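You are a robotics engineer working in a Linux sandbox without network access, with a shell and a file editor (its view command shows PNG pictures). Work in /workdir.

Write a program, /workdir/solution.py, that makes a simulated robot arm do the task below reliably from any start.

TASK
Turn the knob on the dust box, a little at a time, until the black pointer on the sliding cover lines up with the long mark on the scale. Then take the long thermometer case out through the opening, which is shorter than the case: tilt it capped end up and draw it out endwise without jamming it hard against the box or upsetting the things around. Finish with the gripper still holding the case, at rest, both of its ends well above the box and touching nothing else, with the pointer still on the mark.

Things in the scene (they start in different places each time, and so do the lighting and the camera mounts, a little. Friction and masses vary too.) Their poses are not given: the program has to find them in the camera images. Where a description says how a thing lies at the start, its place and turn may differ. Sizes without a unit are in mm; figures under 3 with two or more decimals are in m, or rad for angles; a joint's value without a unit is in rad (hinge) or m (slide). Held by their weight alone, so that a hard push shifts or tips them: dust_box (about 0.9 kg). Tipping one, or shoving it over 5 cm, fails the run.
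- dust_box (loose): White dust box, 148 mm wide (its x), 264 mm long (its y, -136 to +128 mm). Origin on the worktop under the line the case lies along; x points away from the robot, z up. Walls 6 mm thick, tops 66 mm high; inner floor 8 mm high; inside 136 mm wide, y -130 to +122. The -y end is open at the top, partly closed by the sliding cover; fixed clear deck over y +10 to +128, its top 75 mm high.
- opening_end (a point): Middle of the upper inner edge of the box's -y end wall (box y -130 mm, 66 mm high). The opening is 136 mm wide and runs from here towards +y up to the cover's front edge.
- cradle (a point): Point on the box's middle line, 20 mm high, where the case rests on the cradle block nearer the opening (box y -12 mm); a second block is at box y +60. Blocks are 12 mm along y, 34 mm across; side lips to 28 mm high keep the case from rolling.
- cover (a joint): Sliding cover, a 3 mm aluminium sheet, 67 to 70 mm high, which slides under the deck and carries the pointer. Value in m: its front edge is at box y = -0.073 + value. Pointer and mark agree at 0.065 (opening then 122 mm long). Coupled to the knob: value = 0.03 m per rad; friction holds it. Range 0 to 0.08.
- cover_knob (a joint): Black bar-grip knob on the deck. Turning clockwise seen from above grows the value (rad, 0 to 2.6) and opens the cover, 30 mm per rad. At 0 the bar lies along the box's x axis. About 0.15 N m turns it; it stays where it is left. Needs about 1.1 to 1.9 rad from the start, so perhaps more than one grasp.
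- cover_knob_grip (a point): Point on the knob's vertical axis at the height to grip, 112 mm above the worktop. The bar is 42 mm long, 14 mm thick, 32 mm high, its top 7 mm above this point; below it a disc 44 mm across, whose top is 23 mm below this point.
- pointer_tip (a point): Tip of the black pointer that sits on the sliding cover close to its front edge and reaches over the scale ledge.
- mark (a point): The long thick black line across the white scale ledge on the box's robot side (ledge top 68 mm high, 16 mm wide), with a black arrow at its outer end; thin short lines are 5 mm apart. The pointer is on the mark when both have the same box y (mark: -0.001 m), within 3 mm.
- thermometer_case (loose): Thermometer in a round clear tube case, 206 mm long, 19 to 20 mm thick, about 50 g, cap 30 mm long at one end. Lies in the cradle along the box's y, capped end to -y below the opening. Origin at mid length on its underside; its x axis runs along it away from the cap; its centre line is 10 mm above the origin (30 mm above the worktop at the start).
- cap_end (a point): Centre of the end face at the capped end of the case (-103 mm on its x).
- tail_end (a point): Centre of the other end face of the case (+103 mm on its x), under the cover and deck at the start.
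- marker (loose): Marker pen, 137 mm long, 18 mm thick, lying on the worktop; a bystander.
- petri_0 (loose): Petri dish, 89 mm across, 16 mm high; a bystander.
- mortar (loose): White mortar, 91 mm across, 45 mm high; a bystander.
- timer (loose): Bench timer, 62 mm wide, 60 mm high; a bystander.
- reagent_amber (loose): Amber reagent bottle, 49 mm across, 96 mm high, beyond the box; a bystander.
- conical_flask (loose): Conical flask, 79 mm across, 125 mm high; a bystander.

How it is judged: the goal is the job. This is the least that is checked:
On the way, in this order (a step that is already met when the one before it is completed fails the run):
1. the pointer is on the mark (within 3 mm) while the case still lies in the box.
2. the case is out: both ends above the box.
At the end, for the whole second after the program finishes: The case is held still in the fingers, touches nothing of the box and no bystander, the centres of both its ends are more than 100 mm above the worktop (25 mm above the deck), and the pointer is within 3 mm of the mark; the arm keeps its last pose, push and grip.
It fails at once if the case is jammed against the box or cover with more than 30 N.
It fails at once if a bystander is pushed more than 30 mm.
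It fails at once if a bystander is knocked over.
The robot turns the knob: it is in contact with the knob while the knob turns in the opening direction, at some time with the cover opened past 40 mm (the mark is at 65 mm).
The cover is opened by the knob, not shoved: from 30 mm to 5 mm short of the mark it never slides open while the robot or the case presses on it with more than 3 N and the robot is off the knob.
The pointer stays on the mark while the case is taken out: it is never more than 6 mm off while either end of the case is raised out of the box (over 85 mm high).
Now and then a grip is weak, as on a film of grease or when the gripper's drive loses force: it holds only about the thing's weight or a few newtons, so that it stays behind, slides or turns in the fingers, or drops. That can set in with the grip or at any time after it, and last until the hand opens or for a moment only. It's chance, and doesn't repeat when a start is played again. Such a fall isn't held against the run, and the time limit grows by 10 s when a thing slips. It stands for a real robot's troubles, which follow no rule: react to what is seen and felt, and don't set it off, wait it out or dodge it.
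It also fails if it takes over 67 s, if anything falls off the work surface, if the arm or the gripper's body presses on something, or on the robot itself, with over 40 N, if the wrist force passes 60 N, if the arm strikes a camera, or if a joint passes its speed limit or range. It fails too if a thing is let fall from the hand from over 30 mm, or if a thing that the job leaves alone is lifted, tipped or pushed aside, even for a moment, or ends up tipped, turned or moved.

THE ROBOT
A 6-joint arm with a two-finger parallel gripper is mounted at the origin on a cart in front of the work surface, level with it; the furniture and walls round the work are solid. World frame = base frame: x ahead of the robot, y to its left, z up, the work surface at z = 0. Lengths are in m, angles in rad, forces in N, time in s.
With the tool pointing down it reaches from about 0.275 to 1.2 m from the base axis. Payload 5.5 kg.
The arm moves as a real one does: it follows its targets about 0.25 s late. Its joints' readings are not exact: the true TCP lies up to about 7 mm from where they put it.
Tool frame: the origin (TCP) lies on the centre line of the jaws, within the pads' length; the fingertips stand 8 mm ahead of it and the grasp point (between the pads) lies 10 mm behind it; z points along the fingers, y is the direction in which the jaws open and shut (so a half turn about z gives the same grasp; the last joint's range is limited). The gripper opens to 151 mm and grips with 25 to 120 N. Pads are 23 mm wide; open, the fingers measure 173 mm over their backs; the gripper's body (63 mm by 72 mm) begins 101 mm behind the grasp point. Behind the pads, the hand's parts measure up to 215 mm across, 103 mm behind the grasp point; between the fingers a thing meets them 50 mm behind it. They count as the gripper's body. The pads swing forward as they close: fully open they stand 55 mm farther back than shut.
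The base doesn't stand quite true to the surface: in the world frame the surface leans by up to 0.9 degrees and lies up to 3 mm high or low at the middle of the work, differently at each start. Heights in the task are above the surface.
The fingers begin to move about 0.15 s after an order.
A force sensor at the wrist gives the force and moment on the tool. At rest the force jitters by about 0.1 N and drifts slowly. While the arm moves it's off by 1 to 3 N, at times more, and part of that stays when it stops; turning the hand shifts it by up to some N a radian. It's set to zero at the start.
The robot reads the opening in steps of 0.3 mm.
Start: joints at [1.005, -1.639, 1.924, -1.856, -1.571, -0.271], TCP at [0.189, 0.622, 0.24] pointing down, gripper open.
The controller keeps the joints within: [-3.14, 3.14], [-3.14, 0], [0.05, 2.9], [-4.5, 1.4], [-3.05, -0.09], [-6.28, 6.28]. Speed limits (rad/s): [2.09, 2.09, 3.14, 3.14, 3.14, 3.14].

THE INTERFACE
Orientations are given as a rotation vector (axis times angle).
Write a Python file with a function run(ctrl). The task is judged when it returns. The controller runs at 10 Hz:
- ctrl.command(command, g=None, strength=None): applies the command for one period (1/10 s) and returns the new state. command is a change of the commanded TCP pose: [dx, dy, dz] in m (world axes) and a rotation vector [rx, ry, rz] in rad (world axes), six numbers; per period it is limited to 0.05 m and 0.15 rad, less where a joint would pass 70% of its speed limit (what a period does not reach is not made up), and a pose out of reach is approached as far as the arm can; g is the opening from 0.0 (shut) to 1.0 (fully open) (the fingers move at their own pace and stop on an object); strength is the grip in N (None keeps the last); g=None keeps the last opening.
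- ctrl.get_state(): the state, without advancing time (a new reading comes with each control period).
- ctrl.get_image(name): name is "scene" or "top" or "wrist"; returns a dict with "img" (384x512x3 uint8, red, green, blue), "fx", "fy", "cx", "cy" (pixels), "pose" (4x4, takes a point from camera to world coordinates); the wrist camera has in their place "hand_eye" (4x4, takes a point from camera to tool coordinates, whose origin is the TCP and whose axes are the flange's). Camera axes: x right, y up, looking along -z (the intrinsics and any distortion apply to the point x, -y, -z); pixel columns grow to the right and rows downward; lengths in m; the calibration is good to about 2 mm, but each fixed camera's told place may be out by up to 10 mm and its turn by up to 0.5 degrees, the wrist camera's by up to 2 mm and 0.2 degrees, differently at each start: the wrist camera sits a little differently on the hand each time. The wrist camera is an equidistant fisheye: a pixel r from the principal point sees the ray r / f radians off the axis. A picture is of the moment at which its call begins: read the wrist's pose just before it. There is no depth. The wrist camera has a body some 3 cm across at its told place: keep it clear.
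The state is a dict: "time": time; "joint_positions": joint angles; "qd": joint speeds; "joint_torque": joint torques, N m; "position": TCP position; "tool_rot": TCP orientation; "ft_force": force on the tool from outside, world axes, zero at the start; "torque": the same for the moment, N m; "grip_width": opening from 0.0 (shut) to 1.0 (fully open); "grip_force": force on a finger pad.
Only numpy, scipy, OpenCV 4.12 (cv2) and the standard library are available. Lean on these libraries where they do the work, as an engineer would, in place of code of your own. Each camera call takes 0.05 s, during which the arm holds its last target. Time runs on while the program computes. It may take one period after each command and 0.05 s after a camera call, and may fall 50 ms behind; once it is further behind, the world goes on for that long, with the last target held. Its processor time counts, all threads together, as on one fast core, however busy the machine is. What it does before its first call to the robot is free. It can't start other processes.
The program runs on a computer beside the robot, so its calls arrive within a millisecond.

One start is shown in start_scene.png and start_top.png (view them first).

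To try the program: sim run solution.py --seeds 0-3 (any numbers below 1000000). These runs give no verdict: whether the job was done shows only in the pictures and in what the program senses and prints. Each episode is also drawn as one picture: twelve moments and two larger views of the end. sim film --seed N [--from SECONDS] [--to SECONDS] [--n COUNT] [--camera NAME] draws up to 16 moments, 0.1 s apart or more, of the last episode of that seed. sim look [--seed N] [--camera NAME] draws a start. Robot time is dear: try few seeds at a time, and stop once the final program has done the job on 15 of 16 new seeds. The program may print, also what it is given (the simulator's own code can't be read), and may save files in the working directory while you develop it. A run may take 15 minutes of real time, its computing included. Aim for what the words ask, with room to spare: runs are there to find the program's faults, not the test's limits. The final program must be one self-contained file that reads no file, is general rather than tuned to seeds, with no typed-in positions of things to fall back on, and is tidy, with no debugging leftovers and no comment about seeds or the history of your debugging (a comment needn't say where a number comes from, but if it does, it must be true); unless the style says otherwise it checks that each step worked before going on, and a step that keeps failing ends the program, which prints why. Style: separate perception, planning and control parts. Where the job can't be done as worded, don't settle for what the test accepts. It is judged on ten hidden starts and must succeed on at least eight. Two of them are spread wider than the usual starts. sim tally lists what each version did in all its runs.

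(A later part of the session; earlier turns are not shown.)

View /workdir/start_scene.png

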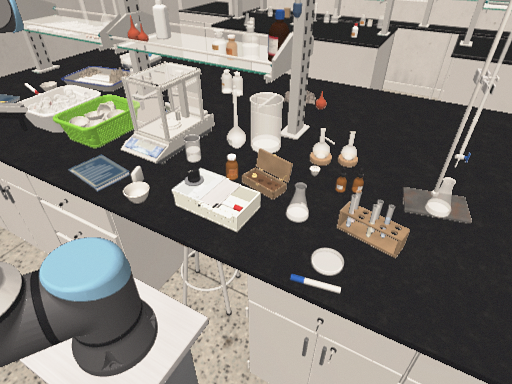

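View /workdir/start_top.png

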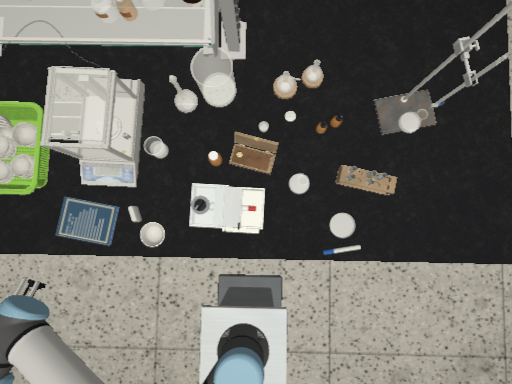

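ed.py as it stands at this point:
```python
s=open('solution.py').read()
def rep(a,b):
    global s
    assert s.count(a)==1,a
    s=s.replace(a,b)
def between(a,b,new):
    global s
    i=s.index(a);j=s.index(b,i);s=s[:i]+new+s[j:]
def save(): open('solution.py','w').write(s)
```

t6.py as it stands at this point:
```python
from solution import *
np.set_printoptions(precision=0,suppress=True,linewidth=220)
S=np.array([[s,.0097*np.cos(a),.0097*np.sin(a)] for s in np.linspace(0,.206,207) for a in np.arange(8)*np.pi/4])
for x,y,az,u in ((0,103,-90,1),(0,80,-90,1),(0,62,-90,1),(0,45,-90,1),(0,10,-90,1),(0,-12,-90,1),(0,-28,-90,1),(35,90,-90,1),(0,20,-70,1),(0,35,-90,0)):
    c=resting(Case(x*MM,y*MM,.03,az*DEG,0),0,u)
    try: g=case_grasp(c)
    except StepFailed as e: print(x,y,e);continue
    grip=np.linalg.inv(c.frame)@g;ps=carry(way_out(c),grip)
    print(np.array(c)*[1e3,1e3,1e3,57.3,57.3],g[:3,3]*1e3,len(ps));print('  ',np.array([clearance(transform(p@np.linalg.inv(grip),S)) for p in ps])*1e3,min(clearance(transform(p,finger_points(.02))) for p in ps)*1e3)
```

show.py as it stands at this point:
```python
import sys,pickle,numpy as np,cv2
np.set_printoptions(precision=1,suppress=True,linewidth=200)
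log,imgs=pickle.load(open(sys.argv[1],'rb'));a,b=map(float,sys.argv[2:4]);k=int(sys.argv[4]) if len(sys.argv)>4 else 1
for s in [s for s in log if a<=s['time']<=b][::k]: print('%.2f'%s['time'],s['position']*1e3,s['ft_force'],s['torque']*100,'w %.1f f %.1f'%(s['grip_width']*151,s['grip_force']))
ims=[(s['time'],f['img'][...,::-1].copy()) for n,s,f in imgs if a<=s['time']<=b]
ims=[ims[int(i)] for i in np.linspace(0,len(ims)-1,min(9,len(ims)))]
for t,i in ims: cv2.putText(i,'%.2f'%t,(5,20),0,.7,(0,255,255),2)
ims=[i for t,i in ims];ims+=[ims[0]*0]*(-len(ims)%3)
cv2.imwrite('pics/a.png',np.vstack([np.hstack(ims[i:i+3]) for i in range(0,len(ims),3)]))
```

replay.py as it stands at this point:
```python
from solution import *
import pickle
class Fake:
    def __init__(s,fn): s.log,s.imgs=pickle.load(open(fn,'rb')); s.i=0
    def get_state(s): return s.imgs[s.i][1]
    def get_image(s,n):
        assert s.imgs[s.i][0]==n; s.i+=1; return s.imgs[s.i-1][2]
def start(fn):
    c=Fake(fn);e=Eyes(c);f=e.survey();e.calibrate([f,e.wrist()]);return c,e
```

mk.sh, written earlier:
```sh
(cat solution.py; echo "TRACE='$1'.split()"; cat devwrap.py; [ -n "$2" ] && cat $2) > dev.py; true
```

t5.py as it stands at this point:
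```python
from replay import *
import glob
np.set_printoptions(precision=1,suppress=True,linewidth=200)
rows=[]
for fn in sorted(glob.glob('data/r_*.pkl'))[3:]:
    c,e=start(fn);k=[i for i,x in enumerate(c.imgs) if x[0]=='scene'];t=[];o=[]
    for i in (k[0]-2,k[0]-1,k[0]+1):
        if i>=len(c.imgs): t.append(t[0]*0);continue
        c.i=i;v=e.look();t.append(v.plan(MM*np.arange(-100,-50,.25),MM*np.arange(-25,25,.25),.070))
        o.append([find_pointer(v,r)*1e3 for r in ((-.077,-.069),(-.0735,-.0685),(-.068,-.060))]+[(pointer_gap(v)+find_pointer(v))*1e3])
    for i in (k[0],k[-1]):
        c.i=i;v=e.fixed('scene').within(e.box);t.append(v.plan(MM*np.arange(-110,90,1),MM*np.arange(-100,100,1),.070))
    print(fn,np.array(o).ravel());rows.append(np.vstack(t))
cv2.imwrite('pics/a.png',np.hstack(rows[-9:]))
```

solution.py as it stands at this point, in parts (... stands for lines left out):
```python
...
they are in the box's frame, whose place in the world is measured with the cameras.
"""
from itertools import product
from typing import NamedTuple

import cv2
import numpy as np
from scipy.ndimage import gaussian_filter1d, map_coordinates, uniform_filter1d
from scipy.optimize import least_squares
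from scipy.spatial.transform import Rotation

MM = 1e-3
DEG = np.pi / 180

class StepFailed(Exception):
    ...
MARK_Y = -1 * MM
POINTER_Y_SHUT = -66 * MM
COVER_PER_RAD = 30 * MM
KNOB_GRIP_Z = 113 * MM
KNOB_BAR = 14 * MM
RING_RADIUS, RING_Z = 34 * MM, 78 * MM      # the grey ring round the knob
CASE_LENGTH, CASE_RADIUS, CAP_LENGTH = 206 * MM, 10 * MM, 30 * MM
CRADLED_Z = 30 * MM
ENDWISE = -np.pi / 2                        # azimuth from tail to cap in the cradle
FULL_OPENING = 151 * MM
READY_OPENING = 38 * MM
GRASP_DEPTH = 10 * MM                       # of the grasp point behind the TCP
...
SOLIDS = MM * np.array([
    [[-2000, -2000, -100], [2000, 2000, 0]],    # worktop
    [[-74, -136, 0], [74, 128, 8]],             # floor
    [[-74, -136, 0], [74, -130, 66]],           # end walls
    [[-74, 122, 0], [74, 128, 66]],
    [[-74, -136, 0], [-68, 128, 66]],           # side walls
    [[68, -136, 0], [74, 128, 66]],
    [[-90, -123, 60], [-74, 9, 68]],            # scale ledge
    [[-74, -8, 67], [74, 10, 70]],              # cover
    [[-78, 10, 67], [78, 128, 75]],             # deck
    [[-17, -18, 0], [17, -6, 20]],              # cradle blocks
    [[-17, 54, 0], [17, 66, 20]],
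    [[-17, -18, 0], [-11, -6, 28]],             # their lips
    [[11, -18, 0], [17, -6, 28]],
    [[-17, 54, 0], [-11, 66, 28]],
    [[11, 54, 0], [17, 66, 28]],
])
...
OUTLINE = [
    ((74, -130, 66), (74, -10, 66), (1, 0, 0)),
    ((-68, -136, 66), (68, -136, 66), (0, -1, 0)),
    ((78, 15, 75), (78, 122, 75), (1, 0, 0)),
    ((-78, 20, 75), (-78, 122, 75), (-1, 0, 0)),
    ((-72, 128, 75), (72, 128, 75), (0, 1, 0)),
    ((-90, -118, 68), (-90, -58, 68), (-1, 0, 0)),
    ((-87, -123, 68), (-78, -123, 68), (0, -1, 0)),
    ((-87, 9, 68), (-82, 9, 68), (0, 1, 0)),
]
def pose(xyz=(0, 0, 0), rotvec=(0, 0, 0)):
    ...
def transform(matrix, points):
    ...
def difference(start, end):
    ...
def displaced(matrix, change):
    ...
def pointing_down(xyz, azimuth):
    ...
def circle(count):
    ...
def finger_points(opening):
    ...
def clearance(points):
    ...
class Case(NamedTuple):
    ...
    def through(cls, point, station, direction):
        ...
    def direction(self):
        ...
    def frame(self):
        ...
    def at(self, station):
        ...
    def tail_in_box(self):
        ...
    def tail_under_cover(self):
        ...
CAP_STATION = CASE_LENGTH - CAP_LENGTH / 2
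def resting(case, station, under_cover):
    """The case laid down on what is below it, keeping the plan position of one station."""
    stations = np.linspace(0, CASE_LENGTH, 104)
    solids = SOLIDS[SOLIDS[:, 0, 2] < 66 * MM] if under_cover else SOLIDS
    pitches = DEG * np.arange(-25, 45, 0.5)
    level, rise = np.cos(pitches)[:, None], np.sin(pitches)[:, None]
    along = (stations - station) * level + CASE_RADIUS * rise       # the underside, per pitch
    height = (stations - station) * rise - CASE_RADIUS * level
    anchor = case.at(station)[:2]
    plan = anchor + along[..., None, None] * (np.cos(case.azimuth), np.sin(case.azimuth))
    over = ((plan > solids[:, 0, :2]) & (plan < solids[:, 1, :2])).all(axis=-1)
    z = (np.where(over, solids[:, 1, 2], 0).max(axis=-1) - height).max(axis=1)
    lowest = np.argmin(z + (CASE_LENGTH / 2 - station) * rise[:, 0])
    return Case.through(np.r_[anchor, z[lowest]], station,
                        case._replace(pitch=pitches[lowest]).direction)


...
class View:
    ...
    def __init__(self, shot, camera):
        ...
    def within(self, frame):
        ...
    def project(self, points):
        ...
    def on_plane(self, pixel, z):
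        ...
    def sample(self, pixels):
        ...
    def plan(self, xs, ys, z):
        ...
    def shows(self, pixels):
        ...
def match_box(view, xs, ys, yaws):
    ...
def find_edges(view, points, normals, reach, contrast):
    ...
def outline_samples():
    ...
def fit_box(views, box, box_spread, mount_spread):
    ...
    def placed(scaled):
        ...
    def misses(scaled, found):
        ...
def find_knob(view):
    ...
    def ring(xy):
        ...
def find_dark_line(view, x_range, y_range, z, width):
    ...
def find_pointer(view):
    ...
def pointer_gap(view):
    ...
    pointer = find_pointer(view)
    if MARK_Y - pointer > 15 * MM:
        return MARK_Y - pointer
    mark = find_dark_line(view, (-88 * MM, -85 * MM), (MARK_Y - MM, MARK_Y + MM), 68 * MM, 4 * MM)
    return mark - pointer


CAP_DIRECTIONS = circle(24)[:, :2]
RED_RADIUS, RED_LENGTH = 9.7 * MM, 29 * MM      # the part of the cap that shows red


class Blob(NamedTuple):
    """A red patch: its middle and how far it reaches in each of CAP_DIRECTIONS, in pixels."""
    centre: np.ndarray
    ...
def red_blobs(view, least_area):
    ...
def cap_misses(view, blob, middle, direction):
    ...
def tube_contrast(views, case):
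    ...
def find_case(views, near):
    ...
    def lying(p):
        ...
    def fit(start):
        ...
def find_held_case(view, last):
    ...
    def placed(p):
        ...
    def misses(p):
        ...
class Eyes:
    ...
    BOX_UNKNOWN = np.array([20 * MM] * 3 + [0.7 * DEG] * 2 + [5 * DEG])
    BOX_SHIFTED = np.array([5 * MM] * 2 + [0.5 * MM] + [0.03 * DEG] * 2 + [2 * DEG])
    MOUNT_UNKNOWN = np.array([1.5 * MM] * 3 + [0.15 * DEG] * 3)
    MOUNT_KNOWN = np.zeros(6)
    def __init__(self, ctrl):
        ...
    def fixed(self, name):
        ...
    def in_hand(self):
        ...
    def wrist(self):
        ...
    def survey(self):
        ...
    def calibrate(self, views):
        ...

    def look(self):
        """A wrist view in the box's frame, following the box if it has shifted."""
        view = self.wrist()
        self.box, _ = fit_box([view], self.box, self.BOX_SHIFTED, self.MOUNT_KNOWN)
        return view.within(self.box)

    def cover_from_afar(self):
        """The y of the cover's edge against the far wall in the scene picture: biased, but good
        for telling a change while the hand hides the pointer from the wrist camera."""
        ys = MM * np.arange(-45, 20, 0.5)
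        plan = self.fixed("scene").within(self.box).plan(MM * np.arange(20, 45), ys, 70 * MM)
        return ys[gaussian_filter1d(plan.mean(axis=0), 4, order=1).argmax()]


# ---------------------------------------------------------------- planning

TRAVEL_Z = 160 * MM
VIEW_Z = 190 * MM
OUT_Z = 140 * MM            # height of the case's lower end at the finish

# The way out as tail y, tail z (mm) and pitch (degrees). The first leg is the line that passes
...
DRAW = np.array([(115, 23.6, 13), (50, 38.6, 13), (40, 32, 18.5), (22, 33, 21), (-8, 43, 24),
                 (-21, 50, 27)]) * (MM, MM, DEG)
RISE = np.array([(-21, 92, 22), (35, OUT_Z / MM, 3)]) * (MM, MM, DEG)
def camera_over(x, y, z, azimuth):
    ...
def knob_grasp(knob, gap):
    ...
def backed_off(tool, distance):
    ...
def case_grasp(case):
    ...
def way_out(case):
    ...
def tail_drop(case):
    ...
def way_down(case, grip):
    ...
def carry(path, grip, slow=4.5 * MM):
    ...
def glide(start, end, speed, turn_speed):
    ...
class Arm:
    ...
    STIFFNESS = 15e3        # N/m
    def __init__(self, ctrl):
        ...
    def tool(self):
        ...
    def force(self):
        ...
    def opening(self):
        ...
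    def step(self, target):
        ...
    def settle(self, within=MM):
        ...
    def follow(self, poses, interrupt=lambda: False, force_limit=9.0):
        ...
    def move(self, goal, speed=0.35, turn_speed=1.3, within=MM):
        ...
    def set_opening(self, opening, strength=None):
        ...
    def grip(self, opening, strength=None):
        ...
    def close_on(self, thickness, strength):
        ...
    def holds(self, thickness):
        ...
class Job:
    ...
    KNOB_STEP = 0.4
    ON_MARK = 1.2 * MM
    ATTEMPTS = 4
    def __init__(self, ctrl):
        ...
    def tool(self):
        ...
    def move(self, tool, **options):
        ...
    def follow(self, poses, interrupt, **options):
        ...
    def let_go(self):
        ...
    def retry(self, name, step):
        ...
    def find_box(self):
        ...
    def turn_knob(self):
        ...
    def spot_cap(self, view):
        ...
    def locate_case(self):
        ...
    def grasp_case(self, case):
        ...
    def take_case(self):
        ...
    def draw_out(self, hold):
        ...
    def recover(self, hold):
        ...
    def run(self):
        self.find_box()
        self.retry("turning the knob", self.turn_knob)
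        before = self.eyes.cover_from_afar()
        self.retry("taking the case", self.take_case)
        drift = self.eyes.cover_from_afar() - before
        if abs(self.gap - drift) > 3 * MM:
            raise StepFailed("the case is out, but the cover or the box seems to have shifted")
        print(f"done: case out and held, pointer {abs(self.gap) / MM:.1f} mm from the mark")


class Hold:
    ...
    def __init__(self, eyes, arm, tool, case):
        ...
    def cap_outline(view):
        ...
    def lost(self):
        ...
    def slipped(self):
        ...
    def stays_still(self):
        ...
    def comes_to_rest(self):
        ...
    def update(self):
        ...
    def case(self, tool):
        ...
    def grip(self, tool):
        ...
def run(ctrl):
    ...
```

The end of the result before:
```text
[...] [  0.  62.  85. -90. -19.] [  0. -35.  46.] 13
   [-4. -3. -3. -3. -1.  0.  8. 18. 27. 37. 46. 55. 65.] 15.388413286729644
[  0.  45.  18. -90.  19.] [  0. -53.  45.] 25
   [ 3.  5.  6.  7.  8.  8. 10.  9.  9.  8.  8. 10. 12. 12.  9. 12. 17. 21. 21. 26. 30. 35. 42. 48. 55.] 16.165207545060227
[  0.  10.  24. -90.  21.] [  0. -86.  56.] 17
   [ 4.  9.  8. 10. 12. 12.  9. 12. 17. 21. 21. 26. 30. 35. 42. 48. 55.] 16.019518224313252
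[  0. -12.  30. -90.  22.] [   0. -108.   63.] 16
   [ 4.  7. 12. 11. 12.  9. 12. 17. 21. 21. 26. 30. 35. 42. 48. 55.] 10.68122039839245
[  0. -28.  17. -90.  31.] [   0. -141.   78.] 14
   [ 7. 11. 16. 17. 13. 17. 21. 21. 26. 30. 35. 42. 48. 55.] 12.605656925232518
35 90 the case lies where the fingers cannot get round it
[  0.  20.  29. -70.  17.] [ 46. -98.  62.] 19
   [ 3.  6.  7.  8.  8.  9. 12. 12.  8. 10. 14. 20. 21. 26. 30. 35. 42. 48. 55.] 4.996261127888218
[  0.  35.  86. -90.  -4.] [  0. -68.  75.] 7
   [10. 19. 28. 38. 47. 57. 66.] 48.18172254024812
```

```bash
cd /workdir; python3 - <<'E'
from ed import *
rep('''    lowest = np.argmin(z + (CASE_LENGTH / 2 - station) * rise[:, 0])
''','''    tail_z = z - station * rise[:, 0]
    through_cover = under_cover & (tail_z > 57 * MM)
    lowest = np.argmin(tail_z + CASE_LENGTH / 2 * rise[:, 0] + through_cover)
''')
save()
E
python3 t6.py | grep '^\['
echo '[[2,18.6,null],[30,18.6,null],[39,30,3],[47,18.6,null],[49,30,3]]' > inj.json; rm -f data/lock*; bash mk.sh "find_case case_grasp find_held_case" inj.py; sim run dev.py --seeds 11-15
```

```text
[  0. 103.  30. -90.   0.] [  0. -39.  25.] 48
[  0.  80.  40. -90.  -6.] [  0. -37.  24.] 48
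[  0.  62.  30. -90.  14.] [  0. -38.  49.] 29
[  0.  45.  18. -90.  19.] [  0. -53.  45.] 25
[  0.  10.  24. -90.  21.] [  0. -86.  56.] 17
[  0. -12.  30. -90.  22.] [   0. -108.   63.] 16
[  0. -28.  17. -90.  31.] [   0. -141.   78.] 14
[  0.  20.  29. -70.  17.] [ 46. -98.  62.] 19
[  0.  35.  86. -90.  -4.] [  0. -68.  75.] 7
seed 11: ran (30.05 s, 0.05 s of it while the program computed)
  peaks (forces smoothed over 0.04 s; joint_speed as a share of its limit): {'wrist_N': 7.31, 'joint_speed': 0.51}
  printed:
    PLAN [2, 18.6, None]
      16.2 find_case Case [  0. 109.  30. -90.   0.]
      16.2 case_grasp T [  0.  -40.7  25.2][180.  15. -90.]
      inject at 20.55
    stopped: the case is out, but the cover or the box seems to have shifted
    data/r_178721.pkl
seed 12: ran (31.65 s)
  peaks (forces smoothed over 0.04 s; joint_speed as a share of its limit): {'wrist_N': 10.47, 'joint_speed': 0.58}
  printed:
    PLAN [47, 18.6, None]
      18.1 find_case Case [  0.  102.4  30.  -90.    0. ]
      18.1 case_grasp T [  0.  -39.3  25.2][180.  15. -90.]
      inject at 29.2
    done: case out and held, pointer 0.3 mm from the mark
    data/r_178575.pkl
seed 13: ran (41.6 s, 0.1 s of it while the program computed)
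  peaks (forces smoothed over 0.04 s; joint_speed as a share of its limit): {'wrist_N': 10.19, 'joint_speed': 0.45}
  printed:
    PLAN [39, 30, 3]
      17.1 find_case Case [  0.  105.4  30.  -90.    0. ]
      17.1 case_grasp T [  0.  -40.3  25.2][180.  15. -90.]
      inject at 26.95
      27.6 find_held_case [30.84  0.26 18.5 ] | [ 942.3     0.   -334.78]
    taking the case: the case dropped out of the fingers
      33.5 find_case Case [  1.6 -18.   20.5 -90.5  26.5]
      33.5 case_grasp T [   0.8 -110.2   61.5][-180.      0.    -90.53]
    done: case out and held, pointer 0.2 mm from the mark
    data/r_178952.pkl
seed 14: ran (31.5 s)
  peaks (forces smoothed over 0.04 s; joint_speed as a share of its limit): {'wrist_N': 9.56, 'joint_speed': 0.52}
  printed:
    PLAN [30, 18.6, None]
      17.9 find_case Case [  0.  104.1  30.  -90.    0. ]
      17.9 case_grasp T [  0.  -37.6  25.2][180.  15. -90.]
      inject at 26.35
    done: case out and held, pointer 0.2 mm from the mark
    data/r_178561.pkl
seed 15: ran (41.4 s)
  peaks (forces smoothed over 0.04 s; joint_speed as a share of its limit): {'wrist_N': 10.83, 'joint_speed': 0.52}
  printed:
    PLAN [49, 30, 3]
      17.9 find_case Case [  0.   98.4  30.  -90.    0. ]
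      17.9 case_grasp T [  0.  -39.3  25.2][180.  15. -90.]
      inject at 29.15
    taking the case: the case dropped out of the fingers
      34.7 find_case Case [  5.3  32.4  86.3 -92.   -3.5]
      34.7 case_grasp T [  1.7 -70.4  75. ][-180.      0.    -92.02]
    stopped: the case is out, but the cover or the box seems to have shifted
    data/r_179938.pkl
seed 11 drawn, picture: /workdir/pics/film_22_11.png
seed 12 drawn, picture: /workdir/pics/film_22_12.png
seed 13 drawn, picture: /workdir/pics/film_22_13.png
seed 14 drawn, picture: /workdir/pics/film_22_14.png
seed 15 drawn, picture: /workdir/pics/film_22_15.png
5 run
```

```bash
cd /workdir; python3 show.py data/r_178721.pkl 20.3 30 3; python3 - <<'E'
from replay import *
rows=[]
for fn in ('data/r_178721.pkl','data/r_179938.pkl','data/r_178561.pkl'):
    c,e=start(fn);k=[i for i,x in enumerate(c.imgs) if x[0]=='scene'];t=[]
    for i in (k[0],k[-1]):
        c.i=i;v=e.fixed('scene').within(e.box);t.append(v.plan(MM*np.arange(-110,90,.5),MM*np.arange(-100,100,.5),.070));c.i=i;print(e.cover_from_afar())
    rows.append(np.vstack(t))
cv2.imwrite('pics/b.png',np.hstack(rows).astype('u1'))
E
```

View /workdir/pics/b.png

View /workdir/pics/film_22_15.png

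```text
20.35 [456.   87.4  24.5] [-0.   0.5  3.1] [-29.4  22.6   3.9] w 15.4 f 50.5
20.80 [455.8  87.4  27.8] [-0.3  0.2 -0.5] [-83.   26.   -0.4] w 18.7 f 4.6
21.25 [455.8  87.6  35.5] [ 0.6  0.6 -0.1] [-62.6  21.1  -0.1] w 18.7 f 4.6
21.70 [455.9  88.5  43.3] [-0.5  0.4 -0.9] [-41.4  13.9  -0.6] w 18.7 f 4.6
22.15 [456.2  89.7  51.1] [ 0.5  0.3 -0.2] [-11.9   5.6   0.6] w 18.7 f 4.6
22.60 [453.7  81.1  55.3] [-0.1  0.4 -0.8] [-13.8   6.4   0.7] w 18.7 f 4.6
23.05 [450.2  69.1  58.3] [-0.7  0.3 -0.4] [-13.4   6.3  -0.3] w 18.7 f 4.6
23.50 [446.5  57.   61.2] [-0.   0.9 -1. ] [-13.6   6.4  -0.5] w 18.7 f 4.6
23.95 [443.   44.9  64.2] [ 0.2  0.5 -0.7] [-13.6   5.4  -0.3] w 18.7 f 4.6
24.40 [439.7  34.2  67.4] [-0.1  0.3 -0.8] [-15.7   5.7  -0.6] w 18.7 f 4.6
24.85 [438.3  29.6  71.6] [-0.7 -0.8 -0.9] [ 5.5  0.2 -0.7] w 18.7 f 4.6
25.30 [434.6  17.5  78.9] [-0.6 -0.5 -0.8] [28.4 -6.2 -0.2] w 18.7 f 4.6
25.75 [428.7  -2.3  91.2] [ 0.2  1.  -0.3] [ 41.9 -11.3   0.7] w 18.7 f 4.6
26.20 [423.5 -19.3 107.8] [ 0.7  0.4 -1. ] [ 63.5 -17.3   0.4] w 18.7 f 4.6
26.65 [421.4 -25.8 129.8] [ 0.2 -0.3  0.1] [ 50.5 -13.5   0.2] w 18.7 f 4.6
27.10 [422.5 -20.3 142.1] [ 0.1 -0.4 -0.4] [16.  -3.7  0. ] w 18.7 f 4.6
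27.55 [427.7  -2.2 142.5] [-0.5 -0.4 -1.3] [-30.   10.8  -0.5] w 18.7 f 4.6
27.95 [432.7  14.1 142.2] [-0.5 -0.  -0.6] [-67.4  22.1  -1.1] w 18.7 f 4.6
28.25 [433.7  16.7 142.3] [-0.2  0.1 -0.2] [-71.9  23.2  -0.5] w 18.7 f 4.6
28.65 [433.8  17.  142.4] [-0.4  0.2 -0.1] [-73.5  23.4  -0.9] w 18.7 f 4.6
-0.022
-0.032
-0.022
0.006
0.0045000000000000005
0.0045000000000000005
```

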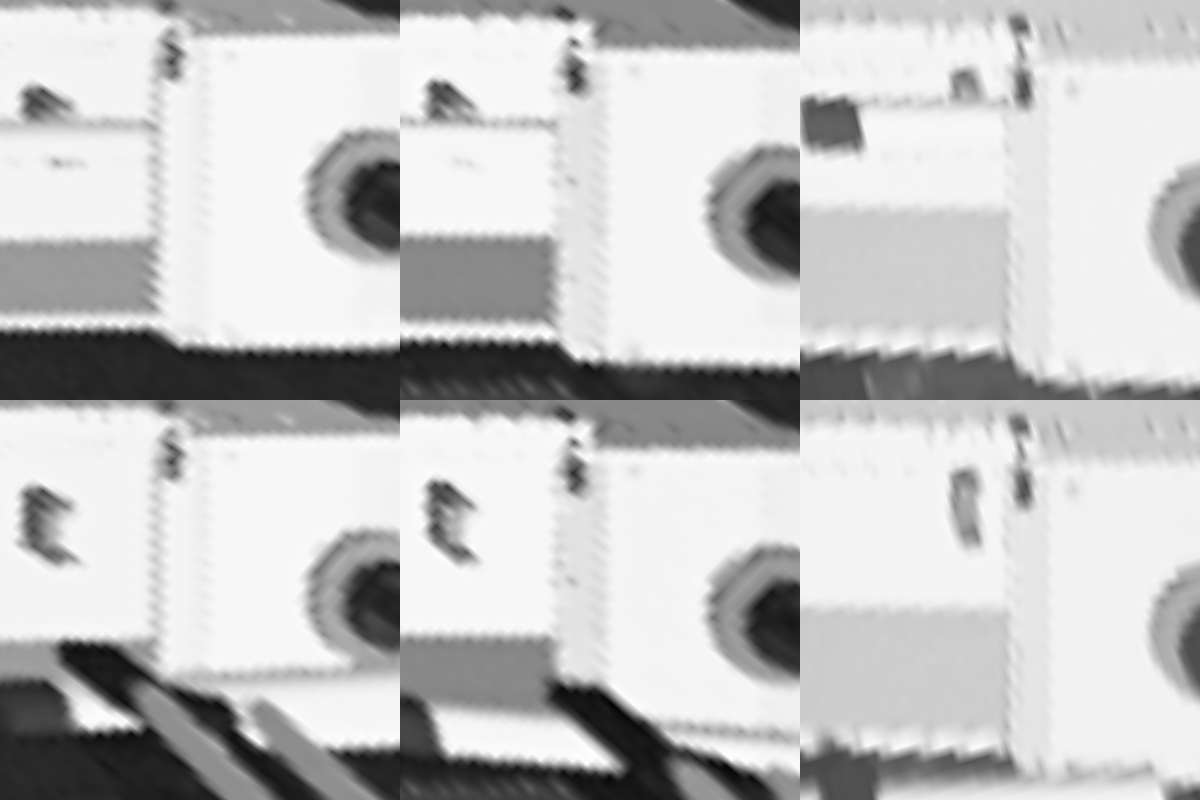

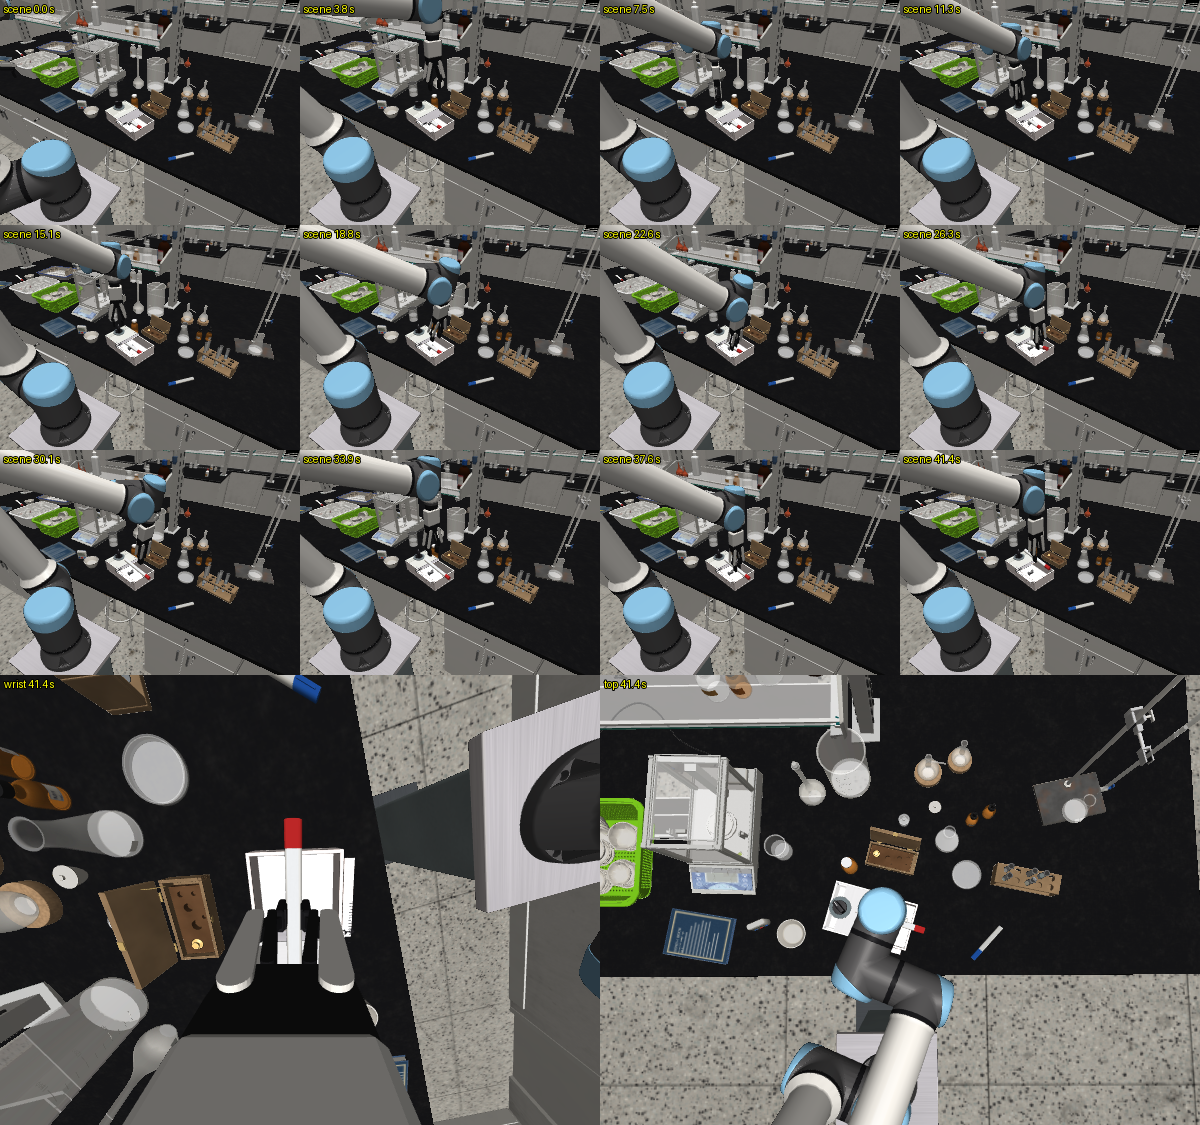

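```bash
cd /workdir; python3 - <<'E'
from ed import *
between('    def cover_from_afar','# ---------------------------------------------------------------- planning','''    def pointer_patch(self):
        """The pointer's surroundings in the scene picture, in plan at 1 mm a pixel."""
        return self.fixed("scene").within(self.box).plan(MM * np.arange(-95, -40),
                                                         MM * np.arange(-45, 45), 71 * MM)


''')
rep('''CAP_DIRECTIONS = circle''','''def pointer_drift(before, after):
    """How far the pointer, the darkest spot mid-patch, has moved along y between two patches."""
    middle = cv2.blur(before, (5, 9))[10:-10, 20:-20]
    i, j = np.add(np.unravel_index(middle.argmin(), middle.shape), (10, 20))
    scores = cv2.matchTemplate(after[i - 10:i + 10, j - 20:j + 20],
                               before[i - 8:i + 8, j - 8:j + 8], cv2.TM_CCOEFF_NORMED)
    return (scores.max(axis=0).argmax() - 12) * MM


CAP_DIRECTIONS = circle''')
rep("import gaussian_filter1d, map_coordinates, uniform","import map_coordinates, uniform")
rep("before = self.eyes.cover_from_afar()","before = self.eyes.pointer_patch()      # the hand hides it from the wrist camera later")
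rep("drift = self.eyes.cover_from_afar() - before","drift = pointer_drift(before, self.eyes.pointer_patch())")
rep("but the cover or the box","but the pointer")
save()
E
python3 - <<'E'
from replay import *
import glob
for fn in sorted(glob.glob('data/r_*.pkl'))[3:]:
    c,e=start(fn);k=[i for i,x in enumerate(c.imgs) if x[0]=='scene'];t=[]
    for i in (k[0],k[-1]):
        c.i=i;t.append(e.pointer_patch())
    print(fn,pointer_drift(*t),pointer_drift(t[0],np.roll(t[1],4,1)))
E
echo '[[2,19.05,null],[30,19.05,null],[38,19.05,null],[47,19.05,null]]' > inj.json; rm -f data/lock*; bash mk.sh "find_case case_grasp find_held_case" inj.py; sim run dev.py --seeds 16-19
```

```text
data/r_167746.pkl 0.0 0.004
data/r_169524.pkl 0.0 0.004
data/r_169663.pkl 0.0 0.004
data/r_169796.pkl 0.0 0.004
data/r_170307.pkl 0.0 0.004
data/r_170776.pkl 0.0 0.004
data/r_170881.pkl 0.0 0.004
data/r_173786.pkl 0.0 0.004
data/r_174846.pkl 0.0 0.004
data/r_175067.pkl 0.0 0.004
data/r_175122.pkl 0.0 0.004
data/r_178561.pkl 0.0 0.004
data/r_178575.pkl 0.0 0.004
data/r_178721.pkl 0.0 0.004
data/r_178952.pkl 0.0 0.004
data/r_179938.pkl 0.0 0.004
seed 16: ran (43.04 s, 0.14 s of it while the program computed)
  peaks (forces smoothed over 0.04 s; joint_speed as a share of its limit): {'wrist_N': 8.61, 'joint_speed': 0.56}
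  printed:
    PLAN [38, 19.05, None]
      18.7 find_case Case [  0.   96.6  30.  -90.    0. ]
      18.7 case_grasp T [  0.  -41.1  25.2][180.  15. -90.]
      inject at 28.3917
      29.2 find_held_case [38.51  0.45 27.14] | [ 921.66    0.   -388.01]
      29.9 find_held_case [37.29  0.48 26.98] | [ 921.35    0.   -388.74]
    the case slipped or touched something; its tail is 17 mm high
      29.9 find_held_case [37.26  0.49 27.07] | [ 923.29    0.   -384.12]
    taking the case: the case was laid down to be gripped afresh
      34.9 find_case Case [  0.4 -18.1  20.5 -90.2  26.5]
      34.9 case_grasp T [   0.1 -110.3   61.5][180.     0.   -90.22]
    done: case out and held, pointer 0.0 mm from the mark
    data/r_181994.pkl
seed 17: ran (55.6 s, 0.25 s of it while the program computed)
  peaks (forces smoothed over 0.04 s; joint_speed as a share of its limit): {'wrist_N': 11.35, 'joint_speed': 0.53}
  printed:
    PLAN [30, 19.05, None]
      17.6 find_case Case [  0. 102.  30. -90.   0.]
      17.6 case_grasp T [  0.  -39.7  25.2][180.  15. -90.]
      inject at 26.1
      26.9 find_held_case [24.36  0.08  3.49] | [ 973.43    0.   -228.97]
      27.6 find_held_case [24.42  0.08  3.14] | [ 978.42    0.   -206.64]
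    the case slipped or touched something; its tail is 22 mm high
      27.6 find_held_case [24.48  0.06  2.92] | [ 980.89    0.   -194.57]
    taking the case: the case was laid down to be gripped afresh
      31.4 find_case Case [ -0.5  51.4  87.5 -90.   -3.5]
      31.4 case_grasp T [ -0.5 -51.4  76.3][180.   0. -90.]
    taking the case: the fingers did not close on the case
      38.8 find_case Case [ -0.5  51.3  87.5 -90.   -3.5]
      38.8 case_grasp T [ -0.5 -51.5  76.2][-180.      0.    -90.01]
    taking the case: the fingers did not close on the case
      46.1 find_case Case [ -0.8  41.2  17.5 -89.9  19. ]
      46.1 case_grasp T [ -0.7 -56.1  46. ][-180.      0.    -89.91]
    done: case out and held, pointer 0.1 mm from the mark
    data/r_182094.pkl
seed 18: stopped at 67.00 s: out of time (67.0 s, 0.1 s of it while the program computed)
  peaks (forces smoothed over 0.04 s; joint_speed as a share of its limit): {'wrist_N': 10.25, 'joint_speed': 0.46}
  printed:
    Traceback (most recent call last):
      File "/workdir/dev.py", line 966, in run
        try: _run(REC)
             ~~~~^^^^^
      File "/workdir/dev.py", line 934, in run
        Job(ctrl).run()
        ~~~~~~~~~~~~~^^
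      File "/workdir/dev.py", line 874, in run
        self.retry("taking the case", self.take_case)
        ~~~~~~~~~~^^^^^^^^^^^^^^^^^^^^^^^^^^^^^^^^^^^
      File "/workdir/dev.py", line 760, in retry
        return step()
      File "/workdir/dev.py", line 838, in take_case
        self.grasp_case(case)
        ~~~~~~~~~~~~~~~^^^^^^
      File "/workdir/dev.py", line 831, in grasp_case
        if not self.arm.close_on(2 * CASE_RADIUS, 50):
               ~~~~~~~~~~~~~~~~~^^^^^^^^^^^^^^^^^^^^^
      File "/workdir/dev.py", line 713, in close_on
        self.grip(0, strength)
        ~~~~~~~~~^^^^^^^^^^^^^
      File "/workdir/dev.py", line 707, in grip
        self.step(self.target)
        ~~~~~~~~~^^^^^^^^^^^^^
      File "/workdir/dev.py", line 667, in step
        self.ctrl.command(change)
        ~~~~~~~~~~~~~~~~~^^^^^^^^
      File "/workdir/dev.py", line 988, in _command
        return _cmd(s,c,g,strength)
      File "/workdir/dev.py", line 946, in command
        r=s.c.command(*a,**k); s.log.append(r); return r
    Over: ended
    
    During handling of the above exception, another exception occurred:
    
    Traceback (most recent call last):
      File "/workdir/dev.py", line 968, in run
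        n='data/r_%d.pkl'%(_t.time()*10%1e6); pickle.dump((REC.log,REC.imgs),open(n,'wb')); print(n)
                                              ~~~~~~~~~~~^^^^^^^^^^^^^^^^^^^^^^^^^^^^^^^^^
    OSError: [Errno 27] File too large
    PLAN [47, 19.05, None]
      17.1 find_case Case [  0.  104.3  30.  -90.    0. ]
      17.1 case_grasp T [  0.  -37.5  25.2][180.  15. -90.]
      inject at 28.2
      29.5 find_held_case [75.12  0.63 39.67] | [933.07   0.   359.69]
      30.0 find_held_case [75.07  0.62 39.68] | [935.59   0.   353.09]
    the case slipped or touched something; its tail is 192 mm high
      30.8 find_held_case [78.64  0.91 50.3 ] | [889.32   0.   457.28]
      31.5 find_held_case [77.9   0.78 46.03] | [877.77   0.   479.08]
    the case slipped or touched something; its tail is 222 mm high
      32.3 find_held_case [81.01  1.06 57.29] | [855.52   0.   517.78]
      33.0 find_held_case [80.48  0.9  55.32] | [862.68   0.   505.75]
    the case slipped or touched something; its tail is 231 mm high
      33.8 find_held_case [83.6   1.23 65.13] | [824.99   0.   565.14]
    taking the case: the case was laid down to be gripped afresh
      43.0 find_case Case [ -2.7  21.1  57.4 -89.3   5.8]
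      43.0 case_grasp T [ -1.5 -80.1  63. ][180.   15.  -89.3]
      47.9 find_held_case [ 84.84   0.17 -27.52] | [ 986.96    0.   -160.98]
      48.5 find_held_case [ 84.76   0.13 -27.97] | [ 983.29    0.   -182.03]
    the case slipped or touched something; its tail is 75 mm high
      48.5 find_held_case [ 84.76   0.13 -28.06] | [ 983.44    0.   -181.24]
    taking the case: the case was laid down to be gripped afresh
      53.7 find_case Case [ -4.   23.   53.  -88.7   7. ]
      53.7 case_grasp T [ -1.8 -77.9  60.7][180.    15.   -88.74]
      58.5 find_held_case [ 83.85   0.15 -30.59] | [ 983.2     0.   -182.51]
      59.1 find_held_case [ 83.77   0.19 -31.3 ] | [ 980.32    0.   -197.41]
    the case slipped or touched something; its tail is 74 mm high
      59.1 find_held_case [ 83.78   0.17 -30.95] | [ 979.41    0.   -201.88]
    taking the case: the case was laid down to be gripped afresh
      64.2 find_case Case [ -6.1  26.9  88.6 -88.   -3.3]
      64.2 case_grasp T [ -2.4 -75.9  77.6][180.     0.   -87.99]
seed 19: ran (41.63 s, 0.13 s of it while the program computed)
  peaks (forces smoothed over 0.04 s; joint_speed as a share of its limit): {'wrist_N': 10.88, 'joint_speed': 0.46}
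  printed:
    PLAN [2, 19.05, None]
      18.3 find_case Case [  0.  106.3  30.  -90.    0. ]
      18.4 case_grasp T [  0.  -39.4  25.2][180.  15. -90.]
      inject at 22.65
      23.4 find_held_case [45.14  0.36 -2.92] | [ 978.62    0.   -205.67]
      24.1 find_held_case [44.65  0.36 -3.42] | [ 969.74    0.   -244.12]
    the case slipped or touched something; its tail is 19 mm high
      24.1 find_held_case [44.89  0.3  -4.25] | [ 972.7     0.   -232.07]
    taking the case: the case was laid down to be gripped afresh
      27.9 find_case Case [  0.  106.1  30.  -90.    0. ]
      28.0 case_grasp T [  0.  -39.6  25.2][180.  15. -90.]
    done: case out and held, pointer 0.2 mm from the mark
    data/r_182089.pkl
seed 16 drawn, picture: /workdir/pics/film_26_16.png
seed 17 drawn, picture: /workdir/pics/film_26_17.png
seed 18 drawn, picture: /workdir/pics/film_26_18.png
seed 19 drawn, picture: /workdir/pics/film_26_19.png
4 run
```

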